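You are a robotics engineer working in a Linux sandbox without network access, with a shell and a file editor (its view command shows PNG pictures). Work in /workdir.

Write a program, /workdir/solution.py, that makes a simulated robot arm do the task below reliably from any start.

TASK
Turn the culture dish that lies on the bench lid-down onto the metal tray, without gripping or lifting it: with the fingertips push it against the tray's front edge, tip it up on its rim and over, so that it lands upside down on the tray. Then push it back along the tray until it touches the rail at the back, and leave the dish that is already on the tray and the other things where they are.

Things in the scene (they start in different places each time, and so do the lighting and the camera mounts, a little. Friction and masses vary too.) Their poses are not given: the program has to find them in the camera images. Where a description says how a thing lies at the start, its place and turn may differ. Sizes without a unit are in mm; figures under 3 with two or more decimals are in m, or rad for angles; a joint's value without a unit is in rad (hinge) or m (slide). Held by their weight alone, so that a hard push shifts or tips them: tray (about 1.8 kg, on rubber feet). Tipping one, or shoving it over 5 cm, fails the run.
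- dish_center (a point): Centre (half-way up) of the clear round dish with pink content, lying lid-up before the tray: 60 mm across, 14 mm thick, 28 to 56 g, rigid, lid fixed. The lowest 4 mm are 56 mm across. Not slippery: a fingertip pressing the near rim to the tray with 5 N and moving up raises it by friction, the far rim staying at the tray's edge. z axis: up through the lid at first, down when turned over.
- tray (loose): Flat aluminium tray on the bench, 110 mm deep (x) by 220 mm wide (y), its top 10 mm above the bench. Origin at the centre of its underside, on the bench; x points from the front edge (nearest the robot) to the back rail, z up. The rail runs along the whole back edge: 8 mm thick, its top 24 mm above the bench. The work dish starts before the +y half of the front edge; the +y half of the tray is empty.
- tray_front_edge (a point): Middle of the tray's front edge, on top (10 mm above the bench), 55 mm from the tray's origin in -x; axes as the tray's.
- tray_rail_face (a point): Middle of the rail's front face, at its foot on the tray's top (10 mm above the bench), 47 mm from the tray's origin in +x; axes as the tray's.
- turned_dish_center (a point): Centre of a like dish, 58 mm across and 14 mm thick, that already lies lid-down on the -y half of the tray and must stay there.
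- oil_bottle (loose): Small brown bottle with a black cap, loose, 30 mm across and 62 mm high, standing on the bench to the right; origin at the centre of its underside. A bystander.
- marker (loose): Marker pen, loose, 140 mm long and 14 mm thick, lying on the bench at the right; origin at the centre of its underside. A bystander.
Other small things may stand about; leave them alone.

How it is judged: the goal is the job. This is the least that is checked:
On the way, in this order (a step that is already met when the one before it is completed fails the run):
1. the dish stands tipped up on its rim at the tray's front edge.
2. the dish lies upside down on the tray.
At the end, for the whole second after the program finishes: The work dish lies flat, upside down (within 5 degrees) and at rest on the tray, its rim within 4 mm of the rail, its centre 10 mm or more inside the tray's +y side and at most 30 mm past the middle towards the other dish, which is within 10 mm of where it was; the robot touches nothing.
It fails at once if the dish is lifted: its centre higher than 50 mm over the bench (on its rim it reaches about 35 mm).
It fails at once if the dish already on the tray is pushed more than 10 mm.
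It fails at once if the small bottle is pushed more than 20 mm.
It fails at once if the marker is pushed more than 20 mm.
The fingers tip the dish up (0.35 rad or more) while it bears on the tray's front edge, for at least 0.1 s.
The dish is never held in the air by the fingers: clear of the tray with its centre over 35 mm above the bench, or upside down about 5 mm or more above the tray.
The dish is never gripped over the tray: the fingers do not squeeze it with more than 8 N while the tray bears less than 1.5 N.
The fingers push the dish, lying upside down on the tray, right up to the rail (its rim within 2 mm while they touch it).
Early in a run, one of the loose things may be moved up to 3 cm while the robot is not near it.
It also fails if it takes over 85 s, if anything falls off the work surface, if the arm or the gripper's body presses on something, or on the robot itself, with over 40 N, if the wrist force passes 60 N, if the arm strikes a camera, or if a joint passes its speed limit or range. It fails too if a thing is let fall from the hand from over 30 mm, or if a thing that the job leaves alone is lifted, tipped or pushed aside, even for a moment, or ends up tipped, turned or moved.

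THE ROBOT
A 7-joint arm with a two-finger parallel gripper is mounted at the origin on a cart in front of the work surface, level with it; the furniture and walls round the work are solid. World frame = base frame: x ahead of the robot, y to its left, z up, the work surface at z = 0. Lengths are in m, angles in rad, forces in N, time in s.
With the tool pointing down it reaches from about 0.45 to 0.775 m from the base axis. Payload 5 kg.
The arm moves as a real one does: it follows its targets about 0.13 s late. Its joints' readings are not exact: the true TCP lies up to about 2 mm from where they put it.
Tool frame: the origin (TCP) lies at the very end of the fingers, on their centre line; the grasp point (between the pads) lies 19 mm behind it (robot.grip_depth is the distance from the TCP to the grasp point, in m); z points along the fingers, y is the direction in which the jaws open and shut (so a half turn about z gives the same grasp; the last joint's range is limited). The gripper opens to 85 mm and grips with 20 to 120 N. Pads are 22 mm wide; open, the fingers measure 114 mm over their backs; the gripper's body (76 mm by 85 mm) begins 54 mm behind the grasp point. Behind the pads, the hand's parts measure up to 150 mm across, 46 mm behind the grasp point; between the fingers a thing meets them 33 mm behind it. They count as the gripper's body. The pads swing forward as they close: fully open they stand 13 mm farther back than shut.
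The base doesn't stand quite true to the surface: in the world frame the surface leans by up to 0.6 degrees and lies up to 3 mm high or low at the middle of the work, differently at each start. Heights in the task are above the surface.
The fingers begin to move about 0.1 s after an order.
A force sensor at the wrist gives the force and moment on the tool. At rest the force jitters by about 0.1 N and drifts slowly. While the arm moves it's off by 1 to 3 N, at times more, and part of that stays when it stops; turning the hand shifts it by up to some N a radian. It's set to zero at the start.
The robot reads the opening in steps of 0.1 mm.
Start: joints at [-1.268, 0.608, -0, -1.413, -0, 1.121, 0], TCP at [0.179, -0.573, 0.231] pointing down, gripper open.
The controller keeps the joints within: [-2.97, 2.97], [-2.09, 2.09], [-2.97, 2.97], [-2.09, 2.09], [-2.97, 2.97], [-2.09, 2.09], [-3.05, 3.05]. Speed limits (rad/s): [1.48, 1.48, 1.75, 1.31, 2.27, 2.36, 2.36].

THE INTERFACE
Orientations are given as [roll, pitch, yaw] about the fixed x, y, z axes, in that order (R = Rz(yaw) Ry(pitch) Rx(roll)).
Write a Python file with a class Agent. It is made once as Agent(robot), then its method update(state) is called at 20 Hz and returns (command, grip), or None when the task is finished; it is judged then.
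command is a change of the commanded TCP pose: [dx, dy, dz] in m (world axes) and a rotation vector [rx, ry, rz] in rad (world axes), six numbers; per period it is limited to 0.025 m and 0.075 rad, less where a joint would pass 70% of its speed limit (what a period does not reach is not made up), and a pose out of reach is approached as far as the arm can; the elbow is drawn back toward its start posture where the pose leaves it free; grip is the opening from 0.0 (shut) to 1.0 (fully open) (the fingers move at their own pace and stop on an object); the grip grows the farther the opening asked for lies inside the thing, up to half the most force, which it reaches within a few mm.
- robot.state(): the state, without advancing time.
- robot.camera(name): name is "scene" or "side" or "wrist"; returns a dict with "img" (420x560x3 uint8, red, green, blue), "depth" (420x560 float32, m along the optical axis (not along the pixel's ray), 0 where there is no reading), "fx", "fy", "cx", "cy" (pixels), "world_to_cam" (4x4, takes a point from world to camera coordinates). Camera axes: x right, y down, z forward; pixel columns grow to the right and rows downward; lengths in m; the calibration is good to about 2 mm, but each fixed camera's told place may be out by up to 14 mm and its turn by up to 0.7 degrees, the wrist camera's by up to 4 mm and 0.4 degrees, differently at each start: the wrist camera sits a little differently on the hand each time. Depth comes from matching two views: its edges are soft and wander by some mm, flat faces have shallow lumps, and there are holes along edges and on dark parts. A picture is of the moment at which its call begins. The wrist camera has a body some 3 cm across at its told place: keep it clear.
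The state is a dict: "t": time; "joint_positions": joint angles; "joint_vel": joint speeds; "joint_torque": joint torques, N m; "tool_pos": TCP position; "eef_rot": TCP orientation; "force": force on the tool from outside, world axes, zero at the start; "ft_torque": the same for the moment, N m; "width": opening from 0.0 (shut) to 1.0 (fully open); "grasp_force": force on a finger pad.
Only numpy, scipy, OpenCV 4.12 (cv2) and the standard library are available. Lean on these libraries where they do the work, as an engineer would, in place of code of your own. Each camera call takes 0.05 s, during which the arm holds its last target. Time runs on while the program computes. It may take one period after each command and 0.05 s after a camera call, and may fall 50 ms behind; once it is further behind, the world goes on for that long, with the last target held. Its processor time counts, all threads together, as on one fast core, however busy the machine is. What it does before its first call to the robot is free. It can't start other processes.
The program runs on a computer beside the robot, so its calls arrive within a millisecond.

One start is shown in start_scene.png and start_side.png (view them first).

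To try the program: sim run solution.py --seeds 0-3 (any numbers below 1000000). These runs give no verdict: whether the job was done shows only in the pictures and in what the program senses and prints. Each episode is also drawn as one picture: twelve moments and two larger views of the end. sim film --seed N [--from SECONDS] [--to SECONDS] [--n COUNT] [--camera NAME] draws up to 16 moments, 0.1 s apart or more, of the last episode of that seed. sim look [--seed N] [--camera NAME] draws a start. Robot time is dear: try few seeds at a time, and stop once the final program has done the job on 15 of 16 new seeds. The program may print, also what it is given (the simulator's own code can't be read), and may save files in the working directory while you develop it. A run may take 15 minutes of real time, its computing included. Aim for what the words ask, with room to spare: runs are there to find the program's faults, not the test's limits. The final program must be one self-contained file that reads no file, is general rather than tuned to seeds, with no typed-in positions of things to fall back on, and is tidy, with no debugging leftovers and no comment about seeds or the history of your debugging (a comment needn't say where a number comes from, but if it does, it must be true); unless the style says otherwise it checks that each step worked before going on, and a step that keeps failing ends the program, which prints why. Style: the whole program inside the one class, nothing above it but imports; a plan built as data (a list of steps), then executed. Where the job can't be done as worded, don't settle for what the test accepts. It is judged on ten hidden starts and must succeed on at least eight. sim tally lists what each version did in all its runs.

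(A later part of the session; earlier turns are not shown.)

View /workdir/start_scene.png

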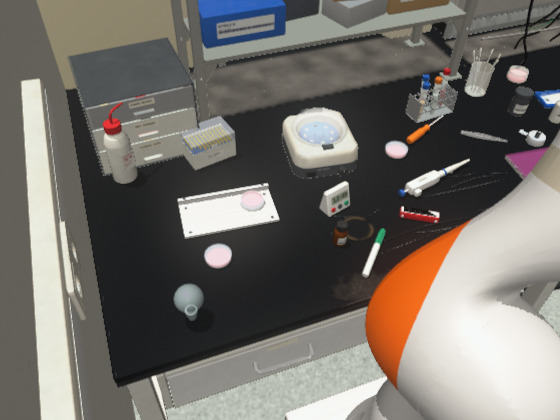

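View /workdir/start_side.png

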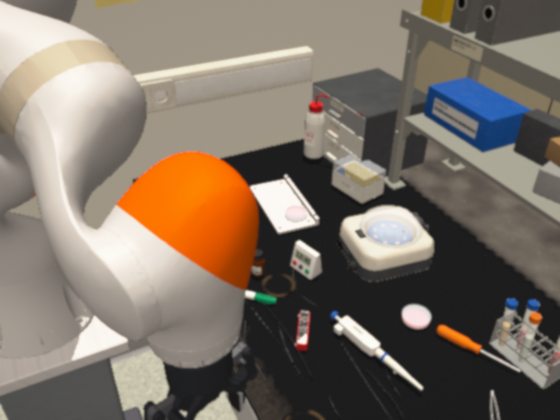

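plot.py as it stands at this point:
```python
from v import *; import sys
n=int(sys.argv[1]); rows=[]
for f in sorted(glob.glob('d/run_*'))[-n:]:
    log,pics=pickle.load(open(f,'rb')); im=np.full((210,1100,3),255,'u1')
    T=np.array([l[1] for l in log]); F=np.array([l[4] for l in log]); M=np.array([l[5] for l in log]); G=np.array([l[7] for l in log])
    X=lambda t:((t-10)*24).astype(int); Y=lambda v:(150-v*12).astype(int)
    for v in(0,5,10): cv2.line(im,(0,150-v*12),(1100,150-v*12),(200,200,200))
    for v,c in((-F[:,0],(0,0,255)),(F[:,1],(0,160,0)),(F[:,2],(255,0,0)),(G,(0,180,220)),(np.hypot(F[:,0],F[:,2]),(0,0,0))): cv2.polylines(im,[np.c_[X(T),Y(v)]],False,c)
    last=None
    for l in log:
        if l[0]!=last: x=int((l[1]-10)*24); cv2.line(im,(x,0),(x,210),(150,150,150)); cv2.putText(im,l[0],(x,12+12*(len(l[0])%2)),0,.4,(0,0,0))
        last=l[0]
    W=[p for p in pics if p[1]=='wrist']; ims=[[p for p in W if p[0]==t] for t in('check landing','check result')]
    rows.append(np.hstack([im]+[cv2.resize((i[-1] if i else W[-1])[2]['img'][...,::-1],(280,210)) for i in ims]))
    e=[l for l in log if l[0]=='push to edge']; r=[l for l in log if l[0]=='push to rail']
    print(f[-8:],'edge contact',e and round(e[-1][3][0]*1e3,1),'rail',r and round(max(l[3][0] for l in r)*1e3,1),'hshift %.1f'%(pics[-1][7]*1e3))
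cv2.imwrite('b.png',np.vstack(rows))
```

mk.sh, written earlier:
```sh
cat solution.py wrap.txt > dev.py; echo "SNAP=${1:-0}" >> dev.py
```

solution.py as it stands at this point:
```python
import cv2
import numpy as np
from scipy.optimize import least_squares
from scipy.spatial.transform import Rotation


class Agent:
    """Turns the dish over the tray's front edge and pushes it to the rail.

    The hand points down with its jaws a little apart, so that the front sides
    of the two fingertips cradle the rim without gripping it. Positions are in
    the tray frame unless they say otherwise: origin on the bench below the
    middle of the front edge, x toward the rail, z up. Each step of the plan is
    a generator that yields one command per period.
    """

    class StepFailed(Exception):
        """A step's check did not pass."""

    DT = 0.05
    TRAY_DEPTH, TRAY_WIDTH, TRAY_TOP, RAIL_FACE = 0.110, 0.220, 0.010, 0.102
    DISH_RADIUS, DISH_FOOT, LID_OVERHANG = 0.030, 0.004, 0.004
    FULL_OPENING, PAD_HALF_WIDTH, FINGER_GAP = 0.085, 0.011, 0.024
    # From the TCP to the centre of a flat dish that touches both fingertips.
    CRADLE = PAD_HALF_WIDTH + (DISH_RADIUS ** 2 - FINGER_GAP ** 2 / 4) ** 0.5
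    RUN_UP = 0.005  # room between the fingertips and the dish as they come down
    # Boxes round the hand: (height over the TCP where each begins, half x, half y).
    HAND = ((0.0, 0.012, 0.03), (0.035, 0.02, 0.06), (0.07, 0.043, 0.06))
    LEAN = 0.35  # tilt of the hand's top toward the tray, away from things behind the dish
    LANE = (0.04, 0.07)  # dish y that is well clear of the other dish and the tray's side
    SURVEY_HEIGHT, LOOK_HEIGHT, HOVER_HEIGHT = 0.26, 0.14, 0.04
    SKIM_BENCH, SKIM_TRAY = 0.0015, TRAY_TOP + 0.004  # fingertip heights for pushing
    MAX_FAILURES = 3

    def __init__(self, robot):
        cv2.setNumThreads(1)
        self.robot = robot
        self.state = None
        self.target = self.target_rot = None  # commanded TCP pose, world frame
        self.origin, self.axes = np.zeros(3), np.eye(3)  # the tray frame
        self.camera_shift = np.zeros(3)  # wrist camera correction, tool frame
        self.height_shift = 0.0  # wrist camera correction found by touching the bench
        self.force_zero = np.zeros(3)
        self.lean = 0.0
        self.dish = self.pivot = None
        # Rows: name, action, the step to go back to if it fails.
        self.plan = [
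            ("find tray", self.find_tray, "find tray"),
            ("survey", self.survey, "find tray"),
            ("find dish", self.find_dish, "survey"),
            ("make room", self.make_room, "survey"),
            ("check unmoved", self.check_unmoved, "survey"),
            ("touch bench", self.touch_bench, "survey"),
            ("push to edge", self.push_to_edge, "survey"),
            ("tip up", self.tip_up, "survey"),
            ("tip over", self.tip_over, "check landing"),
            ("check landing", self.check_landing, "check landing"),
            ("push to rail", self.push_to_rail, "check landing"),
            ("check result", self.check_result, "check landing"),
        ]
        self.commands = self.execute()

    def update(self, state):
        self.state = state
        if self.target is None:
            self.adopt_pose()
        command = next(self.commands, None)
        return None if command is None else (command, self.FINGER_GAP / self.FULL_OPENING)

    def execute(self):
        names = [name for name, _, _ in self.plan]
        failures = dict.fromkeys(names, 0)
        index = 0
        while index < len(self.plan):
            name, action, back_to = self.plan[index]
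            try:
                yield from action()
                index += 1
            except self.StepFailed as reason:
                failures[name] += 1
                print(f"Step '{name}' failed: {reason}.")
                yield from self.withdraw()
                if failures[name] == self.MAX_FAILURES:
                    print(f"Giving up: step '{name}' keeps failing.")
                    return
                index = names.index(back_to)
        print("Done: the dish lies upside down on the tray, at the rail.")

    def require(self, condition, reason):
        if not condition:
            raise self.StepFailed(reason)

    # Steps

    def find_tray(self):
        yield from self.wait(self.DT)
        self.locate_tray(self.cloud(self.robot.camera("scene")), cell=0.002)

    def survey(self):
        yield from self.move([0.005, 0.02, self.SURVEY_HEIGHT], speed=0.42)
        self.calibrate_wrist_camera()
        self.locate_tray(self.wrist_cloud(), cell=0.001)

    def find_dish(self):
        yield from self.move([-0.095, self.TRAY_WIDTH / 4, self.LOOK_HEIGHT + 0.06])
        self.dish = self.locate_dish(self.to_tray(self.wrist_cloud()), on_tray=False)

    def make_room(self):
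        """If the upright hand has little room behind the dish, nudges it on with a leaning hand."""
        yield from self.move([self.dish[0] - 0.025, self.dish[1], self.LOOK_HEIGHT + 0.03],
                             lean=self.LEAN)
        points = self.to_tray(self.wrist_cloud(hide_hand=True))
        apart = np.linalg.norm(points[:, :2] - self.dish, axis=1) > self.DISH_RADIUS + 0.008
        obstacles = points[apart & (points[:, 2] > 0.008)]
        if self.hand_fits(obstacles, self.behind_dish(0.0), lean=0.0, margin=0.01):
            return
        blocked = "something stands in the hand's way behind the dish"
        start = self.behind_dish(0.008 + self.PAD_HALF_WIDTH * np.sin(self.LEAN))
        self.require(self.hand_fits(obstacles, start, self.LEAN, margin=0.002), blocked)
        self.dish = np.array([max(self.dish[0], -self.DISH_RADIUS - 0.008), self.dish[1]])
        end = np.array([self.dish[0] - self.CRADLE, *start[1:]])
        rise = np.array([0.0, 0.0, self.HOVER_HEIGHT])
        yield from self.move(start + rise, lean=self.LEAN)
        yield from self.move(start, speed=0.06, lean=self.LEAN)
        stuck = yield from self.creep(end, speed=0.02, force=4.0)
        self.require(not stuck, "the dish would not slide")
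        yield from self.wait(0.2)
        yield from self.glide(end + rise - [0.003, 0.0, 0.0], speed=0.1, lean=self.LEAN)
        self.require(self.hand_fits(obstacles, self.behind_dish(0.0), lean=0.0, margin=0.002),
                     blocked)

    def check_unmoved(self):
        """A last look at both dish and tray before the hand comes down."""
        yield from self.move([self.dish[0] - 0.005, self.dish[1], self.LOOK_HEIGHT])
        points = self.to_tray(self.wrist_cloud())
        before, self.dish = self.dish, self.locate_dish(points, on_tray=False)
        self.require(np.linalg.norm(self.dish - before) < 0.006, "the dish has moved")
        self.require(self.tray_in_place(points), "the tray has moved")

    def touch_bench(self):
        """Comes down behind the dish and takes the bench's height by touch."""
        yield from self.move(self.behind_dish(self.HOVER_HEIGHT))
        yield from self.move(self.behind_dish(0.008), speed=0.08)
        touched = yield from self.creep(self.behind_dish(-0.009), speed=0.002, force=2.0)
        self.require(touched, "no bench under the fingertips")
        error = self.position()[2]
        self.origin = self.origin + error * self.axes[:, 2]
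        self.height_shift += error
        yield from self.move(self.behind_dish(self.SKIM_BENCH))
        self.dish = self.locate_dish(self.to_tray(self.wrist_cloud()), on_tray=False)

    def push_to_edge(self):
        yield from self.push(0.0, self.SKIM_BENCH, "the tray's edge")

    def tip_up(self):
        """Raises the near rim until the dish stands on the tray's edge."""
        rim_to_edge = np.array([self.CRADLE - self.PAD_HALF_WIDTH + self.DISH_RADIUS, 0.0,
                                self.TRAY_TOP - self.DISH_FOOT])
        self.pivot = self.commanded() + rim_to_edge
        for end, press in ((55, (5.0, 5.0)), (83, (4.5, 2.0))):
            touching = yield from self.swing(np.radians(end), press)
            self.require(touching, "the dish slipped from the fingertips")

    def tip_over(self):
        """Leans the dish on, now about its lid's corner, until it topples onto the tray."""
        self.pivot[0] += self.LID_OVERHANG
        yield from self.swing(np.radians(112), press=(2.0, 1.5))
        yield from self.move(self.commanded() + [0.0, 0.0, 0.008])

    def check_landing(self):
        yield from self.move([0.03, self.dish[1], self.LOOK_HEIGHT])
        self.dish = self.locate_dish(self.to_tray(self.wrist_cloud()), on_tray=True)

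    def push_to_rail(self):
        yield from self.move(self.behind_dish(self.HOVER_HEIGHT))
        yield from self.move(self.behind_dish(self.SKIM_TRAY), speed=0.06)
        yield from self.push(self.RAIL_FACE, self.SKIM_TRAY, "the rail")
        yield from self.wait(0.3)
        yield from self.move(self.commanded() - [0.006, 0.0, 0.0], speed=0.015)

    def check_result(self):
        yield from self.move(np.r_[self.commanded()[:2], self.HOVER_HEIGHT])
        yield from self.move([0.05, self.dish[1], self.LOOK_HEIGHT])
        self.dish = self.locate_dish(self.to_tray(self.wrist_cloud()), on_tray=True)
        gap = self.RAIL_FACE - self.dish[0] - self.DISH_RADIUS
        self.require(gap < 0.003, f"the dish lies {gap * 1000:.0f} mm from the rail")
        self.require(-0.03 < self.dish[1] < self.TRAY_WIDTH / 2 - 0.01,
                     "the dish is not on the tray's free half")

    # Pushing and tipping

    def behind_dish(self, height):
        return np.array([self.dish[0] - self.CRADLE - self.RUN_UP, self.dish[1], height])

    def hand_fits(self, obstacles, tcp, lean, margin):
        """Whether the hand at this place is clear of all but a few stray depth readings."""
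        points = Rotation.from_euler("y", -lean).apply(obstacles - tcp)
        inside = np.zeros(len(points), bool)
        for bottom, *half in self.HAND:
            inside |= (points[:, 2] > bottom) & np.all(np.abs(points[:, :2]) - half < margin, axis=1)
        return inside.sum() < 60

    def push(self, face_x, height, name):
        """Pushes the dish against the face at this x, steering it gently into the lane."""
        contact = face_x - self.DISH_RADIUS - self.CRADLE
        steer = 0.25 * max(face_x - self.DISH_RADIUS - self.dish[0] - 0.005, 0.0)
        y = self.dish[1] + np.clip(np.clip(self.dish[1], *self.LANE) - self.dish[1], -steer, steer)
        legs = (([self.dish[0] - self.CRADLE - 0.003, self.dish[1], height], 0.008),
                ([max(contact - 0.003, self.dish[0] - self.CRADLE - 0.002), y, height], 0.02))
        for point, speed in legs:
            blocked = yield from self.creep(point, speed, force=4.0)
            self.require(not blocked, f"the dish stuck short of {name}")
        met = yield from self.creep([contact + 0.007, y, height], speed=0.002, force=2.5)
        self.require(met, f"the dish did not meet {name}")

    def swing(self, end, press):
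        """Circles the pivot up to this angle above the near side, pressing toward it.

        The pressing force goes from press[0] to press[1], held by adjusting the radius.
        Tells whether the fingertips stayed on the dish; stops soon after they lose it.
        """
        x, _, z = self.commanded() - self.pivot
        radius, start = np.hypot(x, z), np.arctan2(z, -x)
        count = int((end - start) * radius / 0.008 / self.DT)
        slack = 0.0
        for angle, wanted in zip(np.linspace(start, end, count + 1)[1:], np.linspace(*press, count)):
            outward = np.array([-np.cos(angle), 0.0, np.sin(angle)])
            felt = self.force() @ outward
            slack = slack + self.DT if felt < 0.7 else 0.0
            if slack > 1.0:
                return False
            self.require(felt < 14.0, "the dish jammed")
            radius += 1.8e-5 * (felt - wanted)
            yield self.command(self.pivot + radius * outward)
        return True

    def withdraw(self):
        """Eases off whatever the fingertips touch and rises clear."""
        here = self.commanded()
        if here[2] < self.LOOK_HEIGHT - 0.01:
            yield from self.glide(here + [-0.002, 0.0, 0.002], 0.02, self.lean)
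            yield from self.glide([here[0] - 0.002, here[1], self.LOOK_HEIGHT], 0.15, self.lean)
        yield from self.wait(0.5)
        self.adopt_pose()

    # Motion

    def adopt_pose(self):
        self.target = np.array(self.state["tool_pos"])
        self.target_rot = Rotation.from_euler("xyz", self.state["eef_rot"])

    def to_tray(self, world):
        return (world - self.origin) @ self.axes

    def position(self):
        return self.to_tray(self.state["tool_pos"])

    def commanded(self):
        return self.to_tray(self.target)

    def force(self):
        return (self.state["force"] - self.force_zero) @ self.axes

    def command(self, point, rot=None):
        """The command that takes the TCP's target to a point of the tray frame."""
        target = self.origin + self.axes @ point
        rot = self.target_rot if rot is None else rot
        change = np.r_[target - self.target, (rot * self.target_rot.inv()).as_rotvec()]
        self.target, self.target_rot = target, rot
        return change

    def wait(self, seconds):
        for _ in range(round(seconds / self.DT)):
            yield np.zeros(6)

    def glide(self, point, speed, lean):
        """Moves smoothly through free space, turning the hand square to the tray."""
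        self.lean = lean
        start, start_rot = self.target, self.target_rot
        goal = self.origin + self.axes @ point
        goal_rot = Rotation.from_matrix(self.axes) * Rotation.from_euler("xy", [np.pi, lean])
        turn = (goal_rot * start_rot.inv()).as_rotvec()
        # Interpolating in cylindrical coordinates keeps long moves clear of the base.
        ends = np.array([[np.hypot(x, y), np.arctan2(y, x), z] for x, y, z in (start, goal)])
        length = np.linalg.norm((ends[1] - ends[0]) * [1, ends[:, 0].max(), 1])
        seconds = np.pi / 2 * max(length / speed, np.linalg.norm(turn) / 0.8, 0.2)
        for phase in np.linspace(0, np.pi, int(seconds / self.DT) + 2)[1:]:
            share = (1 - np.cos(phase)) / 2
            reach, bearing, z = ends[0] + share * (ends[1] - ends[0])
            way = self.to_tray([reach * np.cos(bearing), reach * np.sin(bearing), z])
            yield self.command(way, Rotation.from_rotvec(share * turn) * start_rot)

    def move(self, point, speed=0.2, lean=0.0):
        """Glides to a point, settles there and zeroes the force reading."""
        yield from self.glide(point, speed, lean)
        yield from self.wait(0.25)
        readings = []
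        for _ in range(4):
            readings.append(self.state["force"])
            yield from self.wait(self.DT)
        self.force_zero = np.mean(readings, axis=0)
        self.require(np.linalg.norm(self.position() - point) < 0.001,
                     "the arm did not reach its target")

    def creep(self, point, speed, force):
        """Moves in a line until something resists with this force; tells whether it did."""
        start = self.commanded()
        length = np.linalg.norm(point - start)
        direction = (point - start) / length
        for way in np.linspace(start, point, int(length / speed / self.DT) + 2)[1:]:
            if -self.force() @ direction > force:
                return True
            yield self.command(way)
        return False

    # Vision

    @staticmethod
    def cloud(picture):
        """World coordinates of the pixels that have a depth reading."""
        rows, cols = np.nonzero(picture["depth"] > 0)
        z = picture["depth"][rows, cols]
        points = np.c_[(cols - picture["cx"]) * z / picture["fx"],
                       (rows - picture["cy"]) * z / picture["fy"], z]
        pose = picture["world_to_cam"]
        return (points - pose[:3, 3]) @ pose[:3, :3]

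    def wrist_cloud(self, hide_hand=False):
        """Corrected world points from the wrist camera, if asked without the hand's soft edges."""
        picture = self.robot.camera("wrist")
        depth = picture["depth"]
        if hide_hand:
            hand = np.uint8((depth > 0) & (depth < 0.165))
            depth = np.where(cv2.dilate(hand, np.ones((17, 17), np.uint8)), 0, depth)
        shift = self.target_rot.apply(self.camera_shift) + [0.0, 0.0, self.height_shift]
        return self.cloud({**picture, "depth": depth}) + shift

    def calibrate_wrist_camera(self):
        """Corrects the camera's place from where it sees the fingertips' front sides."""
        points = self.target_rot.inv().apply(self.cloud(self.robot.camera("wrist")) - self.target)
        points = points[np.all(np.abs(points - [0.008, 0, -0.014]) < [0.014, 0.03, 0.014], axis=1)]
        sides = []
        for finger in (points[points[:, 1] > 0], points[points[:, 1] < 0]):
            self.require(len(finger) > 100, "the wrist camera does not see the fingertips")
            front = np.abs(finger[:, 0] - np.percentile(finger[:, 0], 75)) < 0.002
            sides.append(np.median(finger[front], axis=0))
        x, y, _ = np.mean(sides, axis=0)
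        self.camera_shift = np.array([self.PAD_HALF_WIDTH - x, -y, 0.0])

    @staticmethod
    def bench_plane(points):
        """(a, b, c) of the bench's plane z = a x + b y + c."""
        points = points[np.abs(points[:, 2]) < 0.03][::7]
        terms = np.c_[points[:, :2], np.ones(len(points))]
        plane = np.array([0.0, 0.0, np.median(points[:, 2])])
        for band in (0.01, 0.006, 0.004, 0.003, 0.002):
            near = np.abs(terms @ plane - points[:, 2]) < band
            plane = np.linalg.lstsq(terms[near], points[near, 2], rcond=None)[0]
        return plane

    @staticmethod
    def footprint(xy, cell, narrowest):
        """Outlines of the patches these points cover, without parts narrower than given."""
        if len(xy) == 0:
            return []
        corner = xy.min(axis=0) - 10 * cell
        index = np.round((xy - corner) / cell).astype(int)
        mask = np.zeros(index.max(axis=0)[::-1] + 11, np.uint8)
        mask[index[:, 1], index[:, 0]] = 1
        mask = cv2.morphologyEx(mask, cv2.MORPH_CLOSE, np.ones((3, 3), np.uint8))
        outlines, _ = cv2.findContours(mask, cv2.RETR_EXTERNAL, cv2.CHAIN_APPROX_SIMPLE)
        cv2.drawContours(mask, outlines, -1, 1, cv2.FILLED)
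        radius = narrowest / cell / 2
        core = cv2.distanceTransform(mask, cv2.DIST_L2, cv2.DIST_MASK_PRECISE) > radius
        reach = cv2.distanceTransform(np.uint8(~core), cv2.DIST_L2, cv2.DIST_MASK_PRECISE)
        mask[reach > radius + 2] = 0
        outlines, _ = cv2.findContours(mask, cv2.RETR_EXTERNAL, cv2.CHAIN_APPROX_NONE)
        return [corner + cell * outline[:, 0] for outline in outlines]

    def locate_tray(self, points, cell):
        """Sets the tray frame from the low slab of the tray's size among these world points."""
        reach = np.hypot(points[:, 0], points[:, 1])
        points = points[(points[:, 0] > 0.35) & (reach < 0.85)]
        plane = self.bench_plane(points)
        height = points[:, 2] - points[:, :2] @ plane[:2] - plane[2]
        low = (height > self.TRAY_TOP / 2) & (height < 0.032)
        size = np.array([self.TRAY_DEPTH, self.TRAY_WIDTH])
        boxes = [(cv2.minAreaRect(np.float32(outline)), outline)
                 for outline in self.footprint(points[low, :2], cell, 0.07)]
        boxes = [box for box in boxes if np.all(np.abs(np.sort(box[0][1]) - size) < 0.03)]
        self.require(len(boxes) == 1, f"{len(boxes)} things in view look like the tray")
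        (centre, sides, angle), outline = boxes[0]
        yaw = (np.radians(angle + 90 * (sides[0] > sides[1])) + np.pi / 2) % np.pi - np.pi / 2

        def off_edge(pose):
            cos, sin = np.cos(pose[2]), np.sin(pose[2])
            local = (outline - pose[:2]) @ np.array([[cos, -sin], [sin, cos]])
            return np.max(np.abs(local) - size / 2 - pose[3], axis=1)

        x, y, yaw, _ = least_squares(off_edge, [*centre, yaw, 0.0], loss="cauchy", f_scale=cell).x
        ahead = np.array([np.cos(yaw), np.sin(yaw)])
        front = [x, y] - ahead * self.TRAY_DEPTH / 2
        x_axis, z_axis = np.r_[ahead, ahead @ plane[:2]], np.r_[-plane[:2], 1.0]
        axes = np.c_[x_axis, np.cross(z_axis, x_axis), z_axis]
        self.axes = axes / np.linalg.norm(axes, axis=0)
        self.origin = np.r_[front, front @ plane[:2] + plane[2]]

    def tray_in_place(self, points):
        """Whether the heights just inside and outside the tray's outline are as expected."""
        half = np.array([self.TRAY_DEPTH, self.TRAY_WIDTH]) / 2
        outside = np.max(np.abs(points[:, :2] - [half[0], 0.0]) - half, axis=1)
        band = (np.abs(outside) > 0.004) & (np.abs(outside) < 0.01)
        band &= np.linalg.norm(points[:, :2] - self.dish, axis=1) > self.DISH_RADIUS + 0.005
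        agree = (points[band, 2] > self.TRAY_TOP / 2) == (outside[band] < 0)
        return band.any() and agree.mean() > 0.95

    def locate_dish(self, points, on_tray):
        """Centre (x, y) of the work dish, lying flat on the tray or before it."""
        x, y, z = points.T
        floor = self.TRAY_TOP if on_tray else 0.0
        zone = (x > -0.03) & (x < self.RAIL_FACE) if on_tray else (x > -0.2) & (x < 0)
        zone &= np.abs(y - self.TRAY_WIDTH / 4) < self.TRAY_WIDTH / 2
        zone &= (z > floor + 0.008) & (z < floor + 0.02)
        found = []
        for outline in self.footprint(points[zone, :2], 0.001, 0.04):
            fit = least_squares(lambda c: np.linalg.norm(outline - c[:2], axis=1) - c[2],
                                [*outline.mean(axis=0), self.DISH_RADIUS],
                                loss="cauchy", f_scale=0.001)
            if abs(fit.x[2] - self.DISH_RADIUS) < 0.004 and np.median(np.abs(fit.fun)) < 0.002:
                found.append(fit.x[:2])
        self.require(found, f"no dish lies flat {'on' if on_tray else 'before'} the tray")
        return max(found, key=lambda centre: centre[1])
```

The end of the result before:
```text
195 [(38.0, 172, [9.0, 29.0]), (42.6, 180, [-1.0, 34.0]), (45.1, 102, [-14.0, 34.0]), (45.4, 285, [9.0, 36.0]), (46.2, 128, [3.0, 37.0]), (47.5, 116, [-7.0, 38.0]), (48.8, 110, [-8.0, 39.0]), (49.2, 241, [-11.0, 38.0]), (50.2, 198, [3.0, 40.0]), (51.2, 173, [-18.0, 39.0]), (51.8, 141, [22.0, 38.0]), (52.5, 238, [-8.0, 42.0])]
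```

```bash
cd /workdir; rm d/run_*; sh mk.sh 0; sim run dev.py --seeds 172,180; python3 plot.py 2; sim tally | tail -2;  sim film --seed 172 --from 7 --to 14 --n 12 --camera side; cp $(ls -t pics/part* | head -1) a.png
```

View /workdir/a.png

View /workdir/b.png

```text
seed 172: ran (49.35 s)
  peaks (forces smoothed over 0.04 s; joint_speed as a share of its limit): {'wrist_N': 7.86, 'joint_speed': 0.41}
  printed:
     tray [572. 216.   2.] -6.5 [0. 0. 0.]
     tray [565. 212.  -7.] -5.7 [1.1 0.5 0. ]
     6.0 find dish dish [-67.2  37.6]
     room lean 0.0 2 mm
     room lean 0.35 30 mm
     room lean 0.0 30 mm
     14.1 check unmoved dish [-37.1  37.7]
     19.0 touch bench dish [-36.5  37.4]
     37.5 check landing dish [32.8 34.4]
     48.0 check result dish [71.7 39.6]
    Done: the dish lies upside down on the tray, at the rail.
seed 180: ran (50.35 s)
  peaks (forces smoothed over 0.04 s; joint_speed as a share of its limit): {'wrist_N': 7.91, 'joint_speed': 0.4}
  printed:
     tray [580. 196.  -8.] -8.3 [0. 0. 0.]
     tray [573. 180.  -4.] -8.5 [ 3.2 -0.5  0. ]
     6.0 find dish dish [-76.2  46.9]
     room lean 0.0 6 mm
     room lean 0.35 30 mm
     room lean 0.0 30 mm
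     14.4 check unmoved dish [-37.2  45.6]
     19.8 touch bench dish [-36.9  45.8]
     38.4 check landing dish [33.8 43.1]
     49.0 check result dish [71.2 42.3]
    Done: the dish lies upside down on the tray, at the rail.
seed 172 drawn, picture: /workdir/pics/film_17_172.png
seed 180 drawn, picture: /workdir/pics/film_17_180.png
2 run
5206.pkl edge contact -67.6 rail 34.4 hshift 4.9
5689.pkl edge contact -67.6 rail 34.9 hshift 4.1
version 8, dev.py: 2 runs, on seeds 172,180; peak wrist force 8 N, highest fall 7 mm, largest shift of a thing to be left alone 0 mm
The program as it stands hasn't run.
picture: /workdir/pics/part_3_172.png
```

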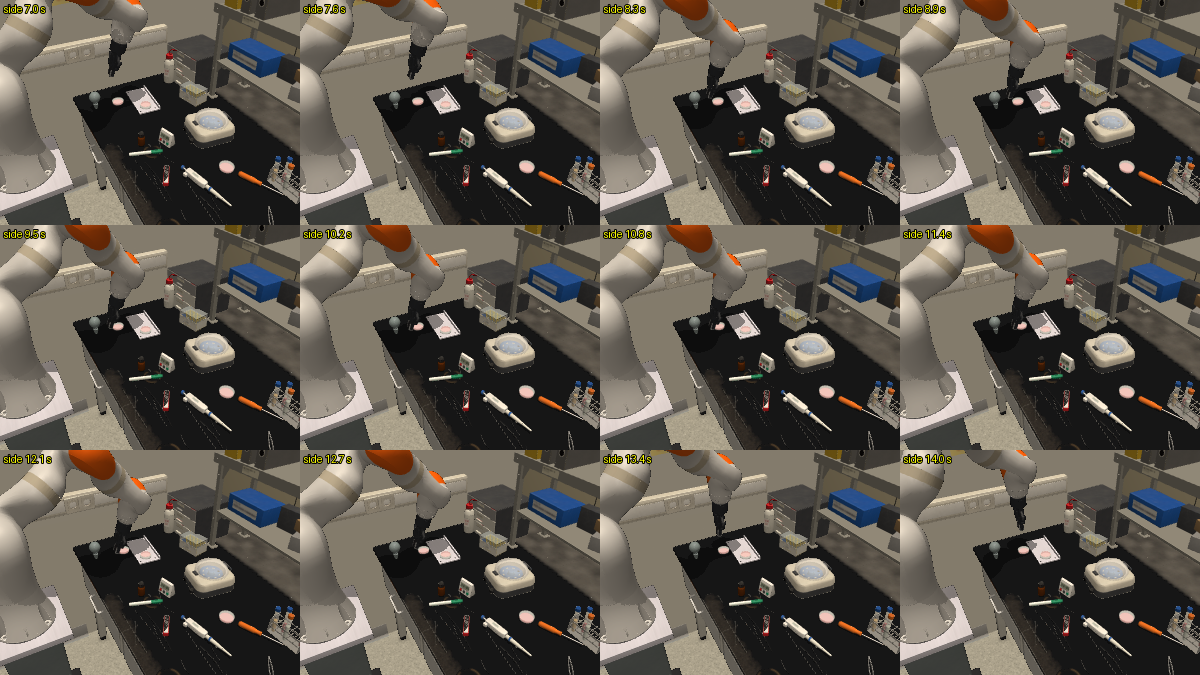

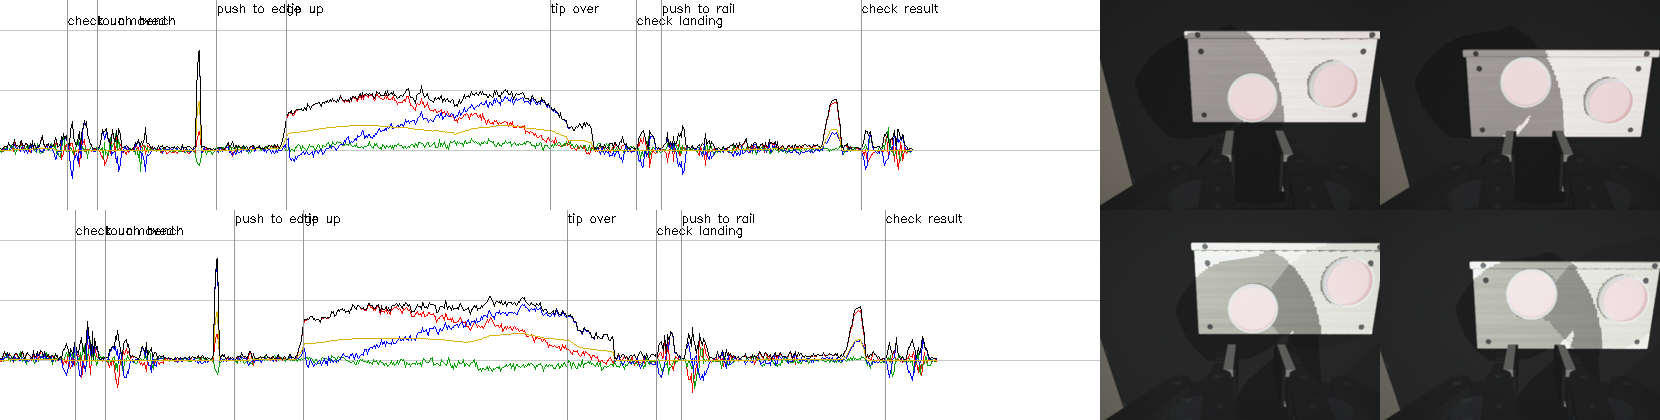

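```bash
cd /workdir; python3 - <<'E'
s=open('solution.py').read()
def rep(a,b):
    global s
    assert s.count(a)==1,a
    s=s.replace(a,b)
rep("self.behind_dish(0.008), speed=0.08","self.behind_dish(0.01), speed=0.08")
rep("self.behind_dish(0.008 + self.PAD","self.behind_dish(0.009 + self.PAD")
rep('''        self.require(-0.03 < self.dish[1] < self.TRAY_WIDTH / 2 - 0.01,
                     "the dish is not on the tray's free half")
''','''        inside = self.TRAY_WIDTH / 2 - self.dish[1]
        self.require(inside > 0.01, "the dish lies too near the tray's side")
        print(f"Done: the dish lies turned over on the tray, {max(gap, 0.0) * 1000:.1f} mm from "
              f"the rail, its centre {inside * 1000:.0f} mm from the tray's side.")
''')
rep('''        print("Done: the dish lies upside down on the tray, at the rail.")
''','')
rep('''            if abs(fit.x[2] - self.DISH_RADIUS) < 0.004 and np.median(np.abs(fit.fun)) < 0.002:
                found.append(fit.x[:2])
''','''            centre, radius = fit.x[:2], fit.x[2]
            is_dish = abs(radius - self.DISH_RADIUS) < 0.004 and np.median(np.abs(fit.fun)) < 0.002
            if is_dish and centre[1] > -0.03:  # beyond that lies the other dish
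                found.append(centre)
''')
rep("    DISH_RADIUS, DISH_FOOT, LID_OVERHANG = 0.030, 0.004, 0.004\n","    DISH_RADIUS, DISH_HEIGHT, DISH_FOOT = 0.030, 0.014, 0.004\n")
rep("self.pivot[0] += self.LID_OVERHANG","self.pivot[0] += self.DISH_HEIGHT - self.TRAY_TOP")
rep("for end, press in ((55, (5.0, 5.0)), (83, (4.5, 2.0))):","# Friction does the lifting at first; later the fingertips sit under the lid's lip.\n        for end, press in ((55, (5.0, 5.0)), (83, (4.5, 2.0))):")
open('solution.py','w').write(s)
E
sh mk.sh 0; cat >> dev.py <<'E'
ROOM=0
_sw=Agent.swing
def sw(s,end,press):
    if not hasattr(s,'once'):
        s.once=1; yield from _sw(s,np.radians(45),press); return False
    return (yield from _sw(s,end,press))
Agent.swing=sw
E
sim run dev.py --seeds 5; cat solution.py
```

```text
seed 5: ran (73.25 s)
  peaks (forces smoothed over 0.04 s; joint_speed as a share of its limit): {'wrist_N': 8.69, 'joint_speed': 0.69}
  printed:
     tray [636. 120.  -5.] -4.9 [0. 0. 0.]
     tray [628. 120.  -2.] -6.5 [-2.  -1.5  0. ]
     5.8 find dish dish [-79.5  38.2]
     8.2 check unmoved dish [-79.9  38.6]
     15.8 touch bench dish [-79.5  38.7]
    Step 'tip up' failed: the dish slipped from the fingertips.
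     tray [628. 120.  -0.] -6.6 [-2.  -1.3  0. ]
     31.6 find dish dish [-38.6  48.1]
     34.0 check unmoved dish [-38.9  49. ]
     42.5 touch bench dish [-38.3  48.8]
     61.2 check landing dish [33.1 50.7]
     71.9 check result dish [71.3 50. ]
    Done: the dish lies turned over on the tray, 0.7 mm from the rail, its centre 60 mm from the tray's side.
seed 5 drawn, picture: /workdir/pics/film_18_5.png
1 run
import cv2
import numpy as np
from scipy.optimize import least_squares
from scipy.spatial.transform import Rotation


class Agent:
    """Turns the dish over the tray's front edge and pushes it to the rail.

    The hand points down with its jaws a little apart, so that the front sides
    of the two fingertips cradle the rim without gripping it. Positions are in
    the tray frame unless they say otherwise: origin on the bench below the
    middle of the front edge, x toward the rail, z up. Each step of the plan is
    a generator that yields one command per period.
    """

    class StepFailed(Exception):
        """A step's check did not pass."""

    DT = 0.05
    TRAY_DEPTH, TRAY_WIDTH, TRAY_TOP, RAIL_FACE = 0.110, 0.220, 0.010, 0.102
    DISH_RADIUS, DISH_HEIGHT, DISH_FOOT = 0.030, 0.014, 0.004
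    FULL_OPENING, PAD_HALF_WIDTH, FINGER_GAP = 0.085, 0.011, 0.024
    # From the TCP to the centre of a flat dish that touches both fingertips.
    CRADLE = PAD_HALF_WIDTH + (DISH_RADIUS ** 2 - FINGER_GAP ** 2 / 4) ** 0.5
    RUN_UP = 0.005  # room between the fingertips and the dish as they come down
    # Boxes round the hand: (height over the TCP where each begins, half x, half y).
    HAND = ((0.0, 0.012, 0.03), (0.035, 0.02, 0.06), (0.07, 0.043, 0.06))
    LEAN = 0.35  # tilt of the hand's top toward the tray, away from things behind the dish
    LANE = (0.04, 0.07)  # dish y that is well clear of the other dish and the tray's side
    SURVEY_HEIGHT, LOOK_HEIGHT, HOVER_HEIGHT = 0.26, 0.14, 0.04
    SKIM_BENCH, SKIM_TRAY = 0.0015, TRAY_TOP + 0.004  # fingertip heights for pushing
    MAX_FAILURES = 3

    def __init__(self, robot):
        cv2.setNumThreads(1)
        self.robot = robot
        self.state = None
        self.target = self.target_rot = None  # commanded TCP pose, world frame
        self.origin, self.axes = np.zeros(3), np.eye(3)  # the tray frame
        self.camera_shift = np.zeros(3)  # wrist camera correction, tool frame
        self.height_shift = 0.0  # wrist camera correction found by touching the bench
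        self.force_zero = np.zeros(3)
        self.lean = 0.0
        self.dish = self.pivot = None
        # Rows: name, action, the step to go back to if it fails.
        self.plan = [
            ("find tray", self.find_tray, "find tray"),
            ("survey", self.survey, "find tray"),
            ("find dish", self.find_dish, "survey"),
            ("make room", self.make_room, "survey"),
            ("check unmoved", self.check_unmoved, "survey"),
            ("touch bench", self.touch_bench, "survey"),
            ("push to edge", self.push_to_edge, "survey"),
            ("tip up", self.tip_up, "survey"),
            ("tip over", self.tip_over, "check landing"),
            ("check landing", self.check_landing, "check landing"),
            ("push to rail", self.push_to_rail, "check landing"),
            ("check result", self.check_result, "check landing"),
        ]
        self.commands = self.execute()

    def update(self, state):
        self.state = state
        if self.target is None:
            self.adopt_pose()
        command = next(self.commands, None)
        return None if command is None else (command, self.FINGER_GAP / self.FULL_OPENING)

    def execute(self):
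        names = [name for name, _, _ in self.plan]
        failures = dict.fromkeys(names, 0)
        index = 0
        while index < len(self.plan):
            name, action, back_to = self.plan[index]
            try:
                yield from action()
                index += 1
            except self.StepFailed as reason:
                failures[name] += 1
                print(f"Step '{name}' failed: {reason}.")
                yield from self.withdraw()
                if failures[name] == self.MAX_FAILURES:
                    print(f"Giving up: step '{name}' keeps failing.")
                    return
                index = names.index(back_to)

    def require(self, condition, reason):
        if not condition:
            raise self.StepFailed(reason)

    # Steps

    def find_tray(self):
        yield from self.wait(self.DT)
        self.locate_tray(self.cloud(self.robot.camera("scene")), cell=0.002)

    def survey(self):
        yield from self.move([0.005, 0.02, self.SURVEY_HEIGHT], speed=0.42)
        self.calibrate_wrist_camera()
        self.locate_tray(self.wrist_cloud(), cell=0.001)

    def find_dish(self):
        yield from self.move([-0.095, self.TRAY_WIDTH / 4, self.LOOK_HEIGHT + 0.06])
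        self.dish = self.locate_dish(self.to_tray(self.wrist_cloud()), on_tray=False)

    def make_room(self):
        """If the upright hand has little room behind the dish, nudges it on with a leaning hand."""
        yield from self.move([self.dish[0] - 0.025, self.dish[1], self.LOOK_HEIGHT + 0.03],
                             lean=self.LEAN)
        points = self.to_tray(self.wrist_cloud(hide_hand=True))
        apart = np.linalg.norm(points[:, :2] - self.dish, axis=1) > self.DISH_RADIUS + 0.008
        obstacles = points[apart & (points[:, 2] > 0.008)]
        if self.hand_fits(obstacles, self.behind_dish(0.0), lean=0.0, margin=0.01):
            return
        blocked = "something stands in the hand's way behind the dish"
        start = self.behind_dish(0.009 + self.PAD_HALF_WIDTH * np.sin(self.LEAN))
        self.require(self.hand_fits(obstacles, start, self.LEAN, margin=0.002), blocked)
        self.dish = np.array([max(self.dish[0], -self.DISH_RADIUS - 0.008), self.dish[1]])
        end = np.array([self.dish[0] - self.CRADLE, *start[1:]])
        rise = np.array([0.0, 0.0, self.HOVER_HEIGHT])
        yield from self.move(start + rise, lean=self.LEAN)
        yield from self.move(start, speed=0.06, lean=self.LEAN)
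        stuck = yield from self.creep(end, speed=0.02, force=4.0)
        self.require(not stuck, "the dish would not slide")
        yield from self.wait(0.2)
        yield from self.glide(end + rise - [0.003, 0.0, 0.0], speed=0.1, lean=self.LEAN)
        self.require(self.hand_fits(obstacles, self.behind_dish(0.0), lean=0.0, margin=0.002),
                     blocked)

    def check_unmoved(self):
        """A last look at both dish and tray before the hand comes down."""
        yield from self.move([self.dish[0] - 0.005, self.dish[1], self.LOOK_HEIGHT])
        points = self.to_tray(self.wrist_cloud())
        before, self.dish = self.dish, self.locate_dish(points, on_tray=False)
        self.require(np.linalg.norm(self.dish - before) < 0.006, "the dish has moved")
        self.require(self.tray_in_place(points), "the tray has moved")

    def touch_bench(self):
        """Comes down behind the dish and takes the bench's height by touch."""
        yield from self.move(self.behind_dish(self.HOVER_HEIGHT))
        yield from self.move(self.behind_dish(0.01), speed=0.08)
        touched = yield from self.creep(self.behind_dish(-0.009), speed=0.002, force=2.0)
        self.require(touched, "no bench under the fingertips")
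        error = self.position()[2]
        self.origin = self.origin + error * self.axes[:, 2]
        self.height_shift += error
        yield from self.move(self.behind_dish(self.SKIM_BENCH))
        self.dish = self.locate_dish(self.to_tray(self.wrist_cloud()), on_tray=False)

    def push_to_edge(self):
        yield from self.push(0.0, self.SKIM_BENCH, "the tray's edge")

    def tip_up(self):
        """Raises the near rim until the dish stands on the tray's edge."""
        rim_to_edge = np.array([self.CRADLE - self.PAD_HALF_WIDTH + self.DISH_RADIUS, 0.0,
                                self.TRAY_TOP - self.DISH_FOOT])
        self.pivot = self.commanded() + rim_to_edge
        # Friction does the lifting at first; later the fingertips sit under the lid's lip.
        for end, press in ((55, (5.0, 5.0)), (83, (4.5, 2.0))):
            touching = yield from self.swing(np.radians(end), press)
            self.require(touching, "the dish slipped from the fingertips")

    def tip_over(self):
        """Leans the dish on, now about its lid's corner, until it topples onto the tray."""
        self.pivot[0] += self.DISH_HEIGHT - self.TRAY_TOP
        yield from self.swing(np.radians(112), press=(2.0, 1.5))
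        yield from self.move(self.commanded() + [0.0, 0.0, 0.008])

    def check_landing(self):
        yield from self.move([0.03, self.dish[1], self.LOOK_HEIGHT])
        self.dish = self.locate_dish(self.to_tray(self.wrist_cloud()), on_tray=True)

    def push_to_rail(self):
        yield from self.move(self.behind_dish(self.HOVER_HEIGHT))
        yield from self.move(self.behind_dish(self.SKIM_TRAY), speed=0.06)
        yield from self.push(self.RAIL_FACE, self.SKIM_TRAY, "the rail")
        yield from self.wait(0.3)
        yield from self.move(self.commanded() - [0.006, 0.0, 0.0], speed=0.015)

    def check_result(self):
        yield from self.move(np.r_[self.commanded()[:2], self.HOVER_HEIGHT])
        yield from self.move([0.05, self.dish[1], self.LOOK_HEIGHT])
        self.dish = self.locate_dish(self.to_tray(self.wrist_cloud()), on_tray=True)
        gap = self.RAIL_FACE - self.dish[0] - self.DISH_RADIUS
        self.require(gap < 0.003, f"the dish lies {gap * 1000:.0f} mm from the rail")
        inside = self.TRAY_WIDTH / 2 - self.dish[1]
        self.require(inside > 0.01, "the dish lies too near the tray's side")
        print(f"Done: the dish lies turned over on the tray, {max(gap, 0.0) * 1000:.1f} mm from "
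              f"the rail, its centre {inside * 1000:.0f} mm from the tray's side.")

    # Pushing and tipping

    def behind_dish(self, height):
        return np.array([self.dish[0] - self.CRADLE - self.RUN_UP, self.dish[1], height])

    def hand_fits(self, obstacles, tcp, lean, margin):
        """Whether the hand at this place is clear of all but a few stray depth readings."""
        points = Rotation.from_euler("y", -lean).apply(obstacles - tcp)
        inside = np.zeros(len(points), bool)
        for bottom, *half in self.HAND:
            inside |= (points[:, 2] > bottom) & np.all(np.abs(points[:, :2]) - half < margin, axis=1)
        return inside.sum() < 60

    def push(self, face_x, height, name):
        """Pushes the dish against the face at this x, steering it gently into the lane."""
        contact = face_x - self.DISH_RADIUS - self.CRADLE
        steer = 0.25 * max(face_x - self.DISH_RADIUS - self.dish[0] - 0.005, 0.0)
        y = self.dish[1] + np.clip(np.clip(self.dish[1], *self.LANE) - self.dish[1], -steer, steer)
        legs = (([self.dish[0] - self.CRADLE - 0.003, self.dish[1], height], 0.008),
                ([max(contact - 0.003, self.dish[0] - self.CRADLE - 0.002), y, height], 0.02))
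        for point, speed in legs:
            blocked = yield from self.creep(point, speed, force=4.0)
            self.require(not blocked, f"the dish stuck short of {name}")
        met = yield from self.creep([contact + 0.007, y, height], speed=0.002, force=2.5)
        self.require(met, f"the dish did not meet {name}")

    def swing(self, end, press):
        """Circles the pivot up to this angle above the near side, pressing toward it.

        The pressing force goes from press[0] to press[1], held by adjusting the radius.
        Tells whether the fingertips stayed on the dish; stops soon after they lose it.
        """
        x, _, z = self.commanded() - self.pivot
        radius, start = np.hypot(x, z), np.arctan2(z, -x)
        count = int((end - start) * radius / 0.008 / self.DT)
        slack = 0.0
        for angle, wanted in zip(np.linspace(start, end, count + 1)[1:], np.linspace(*press, count)):
            outward = np.array([-np.cos(angle), 0.0, np.sin(angle)])
            felt = self.force() @ outward
            slack = slack + self.DT if felt < 0.7 else 0.0
            if slack > 1.0:
                return False
            self.require(felt < 14.0, "the dish jammed")
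            radius += 1.8e-5 * (felt - wanted)
            yield self.command(self.pivot + radius * outward)
        return True

    def withdraw(self):
        """Eases off whatever the fingertips touch and rises clear."""
        here = self.commanded()
        if here[2] < self.LOOK_HEIGHT - 0.01:
            yield from self.glide(here + [-0.002, 0.0, 0.002], 0.02, self.lean)
            yield from self.glide([here[0] - 0.002, here[1], self.LOOK_HEIGHT], 0.15, self.lean)
        yield from self.wait(0.5)
        self.adopt_pose()

    # Motion

    def adopt_pose(self):
        self.target = np.array(self.state["tool_pos"])
        self.target_rot = Rotation.from_euler("xyz", self.state["eef_rot"])

    def to_tray(self, world):
        return (world - self.origin) @ self.axes

    def position(self):
        return self.to_tray(self.state["tool_pos"])

    def commanded(self):
        return self.to_tray(self.target)

    def force(self):
        return (self.state["force"] - self.force_zero) @ self.axes

    def command(self, point, rot=None):
        """The command that takes the TCP's target to a point of the tray frame."""
        target = self.origin + self.axes @ point
        rot = self.target_rot if rot is None else rot
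        change = np.r_[target - self.target, (rot * self.target_rot.inv()).as_rotvec()]
        self.target, self.target_rot = target, rot
        return change

    def wait(self, seconds):
        for _ in range(round(seconds / self.DT)):
            yield np.zeros(6)

    def glide(self, point, speed, lean):
        """Moves smoothly through free space, turning the hand square to the tray."""
        self.lean = lean
        start, start_rot = self.target, self.target_rot
        goal = self.origin + self.axes @ point
        goal_rot = Rotation.from_matrix(self.axes) * Rotation.from_euler("xy", [np.pi, lean])
        turn = (goal_rot * start_rot.inv()).as_rotvec()
        # Interpolating in cylindrical coordinates keeps long moves clear of the base.
        ends = np.array([[np.hypot(x, y), np.arctan2(y, x), z] for x, y, z in (start, goal)])
        length = np.linalg.norm((ends[1] - ends[0]) * [1, ends[:, 0].max(), 1])
        seconds = np.pi / 2 * max(length / speed, np.linalg.norm(turn) / 0.8, 0.2)
        for phase in np.linspace(0, np.pi, int(seconds / self.DT) + 2)[1:]:
            share = (1 - np.cos(phase)) / 2
            reach, bearing, z = ends[0] + share * (ends[1] - ends[0])
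            way = self.to_tray([reach * np.cos(bearing), reach * np.sin(bearing), z])
            yield self.command(way, Rotation.from_rotvec(share * turn) * start_rot)

    def move(self, point, speed=0.2, lean=0.0):
        """Glides to a point, settles there and zeroes the force reading."""
        yield from self.glide(point, speed, lean)
        yield from self.wait(0.25)
        readings = []
        for _ in range(4):
            readings.append(self.state["force"])
            yield from self.wait(self.DT)
        self.force_zero = np.mean(readings, axis=0)
        self.require(np.linalg.norm(self.position() - point) < 0.001,
                     "the arm did not reach its target")

    def creep(self, point, speed, force):
        """Moves in a line until something resists with this force; tells whether it did."""
        start = self.commanded()
        length = np.linalg.norm(point - start)
        direction = (point - start) / length
        for way in np.linspace(start, point, int(length / speed / self.DT) + 2)[1:]:
            if -self.force() @ direction > force:
                return True
            yield self.command(way)
        return False

    # Vision

    @staticmethod
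    def cloud(picture):
        """World coordinates of the pixels that have a depth reading."""
        rows, cols = np.nonzero(picture["depth"] > 0)
        z = picture["depth"][rows, cols]
        points = np.c_[(cols - picture["cx"]) * z / picture["fx"],
                       (rows - picture["cy"]) * z / picture["fy"], z]
        pose = picture["world_to_cam"]
        return (points - pose[:3, 3]) @ pose[:3, :3]

    def wrist_cloud(self, hide_hand=False):
        """Corrected world points from the wrist camera, if asked without the hand's soft edges."""
        picture = self.robot.camera("wrist")
        depth = picture["depth"]
        if hide_hand:
            hand = np.uint8((depth > 0) & (depth < 0.165))
            depth = np.where(cv2.dilate(hand, np.ones((17, 17), np.uint8)), 0, depth)
        shift = self.target_rot.apply(self.camera_shift) + [0.0, 0.0, self.height_shift]
        return self.cloud({**picture, "depth": depth}) + shift

    def calibrate_wrist_camera(self):
        """Corrects the camera's place from where it sees the fingertips' front sides."""
        points = self.target_rot.inv().apply(self.cloud(self.robot.camera("wrist")) - self.target)
        points = points[np.all(np.abs(points - [0.008, 0, -0.014]) < [0.014, 0.03, 0.014], axis=1)]
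        sides = []
        for finger in (points[points[:, 1] > 0], points[points[:, 1] < 0]):
            self.require(len(finger) > 100, "the wrist camera does not see the fingertips")
            front = np.abs(finger[:, 0] - np.percentile(finger[:, 0], 75)) < 0.002
            sides.append(np.median(finger[front], axis=0))
        x, y, _ = np.mean(sides, axis=0)
        self.camera_shift = np.array([self.PAD_HALF_WIDTH - x, -y, 0.0])

    @staticmethod
    def bench_plane(points):
        """(a, b, c) of the bench's plane z = a x + b y + c."""
        points = points[np.abs(points[:, 2]) < 0.03][::7]
        terms = np.c_[points[:, :2], np.ones(len(points))]
        plane = np.array([0.0, 0.0, np.median(points[:, 2])])
        for band in (0.01, 0.006, 0.004, 0.003, 0.002):
            near = np.abs(terms @ plane - points[:, 2]) < band
            plane = np.linalg.lstsq(terms[near], points[near, 2], rcond=None)[0]
        return plane

    @staticmethod
    def footprint(xy, cell, narrowest):
        """Outlines of the patches these points cover, without parts narrower than given."""
        if len(xy) == 0:
            return []
        corner = xy.min(axis=0) - 10 * cell
        index = np.round((xy - corner) / cell).astype(int)
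        mask = np.zeros(index.max(axis=0)[::-1] + 11, np.uint8)
        mask[index[:, 1], index[:, 0]] = 1
        mask = cv2.morphologyEx(mask, cv2.MORPH_CLOSE, np.ones((3, 3), np.uint8))
        outlines, _ = cv2.findContours(mask, cv2.RETR_EXTERNAL, cv2.CHAIN_APPROX_SIMPLE)
        cv2.drawContours(mask, outlines, -1, 1, cv2.FILLED)
        radius = narrowest / cell / 2
        core = cv2.distanceTransform(mask, cv2.DIST_L2, cv2.DIST_MASK_PRECISE) > radius
        reach = cv2.distanceTransform(np.uint8(~core), cv2.DIST_L2, cv2.DIST_MASK_PRECISE)
        mask[reach > radius + 2] = 0
        outlines, _ = cv2.findContours(mask, cv2.RETR_EXTERNAL, cv2.CHAIN_APPROX_NONE)
        return [corner + cell * outline[:, 0] for outline in outlines]

    def locate_tray(self, points, cell):
        """Sets the tray frame from the low slab of the tray's size among these world points."""
        reach = np.hypot(points[:, 0], points[:, 1])
        points = points[(points[:, 0] > 0.35) & (reach < 0.85)]
        plane = self.bench_plane(points)
        height = points[:, 2] - points[:, :2] @ plane[:2] - plane[2]
        low = (height > self.TRAY_TOP / 2) & (height < 0.032)
        size = np.array([self.TRAY_DEPTH, self.TRAY_WIDTH])
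        boxes = [(cv2.minAreaRect(np.float32(outline)), outline)
                 for outline in self.footprint(points[low, :2], cell, 0.07)]
        boxes = [box for box in boxes if np.all(np.abs(np.sort(box[0][1]) - size) < 0.03)]
        self.require(len(boxes) == 1, f"{len(boxes)} things in view look like the tray")
        (centre, sides, angle), outline = boxes[0]
        yaw = (np.radians(angle + 90 * (sides[0] > sides[1])) + np.pi / 2) % np.pi - np.pi / 2

        def off_edge(pose):
            cos, sin = np.cos(pose[2]), np.sin(pose[2])
            local = (outline - pose[:2]) @ np.array([[cos, -sin], [sin, cos]])
            return np.max(np.abs(local) - size / 2 - pose[3], axis=1)

        x, y, yaw, _ = least_squares(off_edge, [*centre, yaw, 0.0], loss="cauchy", f_scale=cell).x
        ahead = np.array([np.cos(yaw), np.sin(yaw)])
        front = [x, y] - ahead * self.TRAY_DEPTH / 2
        x_axis, z_axis = np.r_[ahead, ahead @ plane[:2]], np.r_[-plane[:2], 1.0]
        axes = np.c_[x_axis, np.cross(z_axis, x_axis), z_axis]
        self.axes = axes / np.linalg.norm(axes, axis=0)
        self.origin = np.r_[front, front @ plane[:2] + plane[2]]

    def tray_in_place(self, points):
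        """Whether the heights just inside and outside the tray's outline are as expected."""
        half = np.array([self.TRAY_DEPTH, self.TRAY_WIDTH]) / 2
        outside = np.max(np.abs(points[:, :2] - [half[0], 0.0]) - half, axis=1)
        band = (np.abs(outside) > 0.004) & (np.abs(outside) < 0.01)
        band &= np.linalg.norm(points[:, :2] - self.dish, axis=1) > self.DISH_RADIUS + 0.005
        agree = (points[band, 2] > self.TRAY_TOP / 2) == (outside[band] < 0)
        return band.any() and agree.mean() > 0.95

    def locate_dish(self, points, on_tray):
        """Centre (x, y) of the work dish, lying flat on the tray or before it."""
        x, y, z = points.T
        floor = self.TRAY_TOP if on_tray else 0.0
        zone = (x > -0.03) & (x < self.RAIL_FACE) if on_tray else (x > -0.2) & (x < 0)
        zone &= np.abs(y - self.TRAY_WIDTH / 4) < self.TRAY_WIDTH / 2
        zone &= (z > floor + 0.008) & (z < floor + 0.02)
        found = []
        for outline in self.footprint(points[zone, :2], 0.001, 0.04):
            fit = least_squares(lambda c: np.linalg.norm(outline - c[:2], axis=1) - c[2],
                                [*outline.mean(axis=0), self.DISH_RADIUS],
                                loss="cauchy", f_scale=0.001)
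            centre, radius = fit.x[:2], fit.x[2]
            is_dish = abs(radius - self.DISH_RADIUS) < 0.004 and np.median(np.abs(fit.fun)) < 0.002
            if is_dish and centre[1] > -0.03:  # beyond that lies the other dish
                found.append(centre)
        self.require(found, f"no dish lies flat {'on' if on_tray else 'before'} the tray")
        return max(found, key=lambda centre: centre[1])
```

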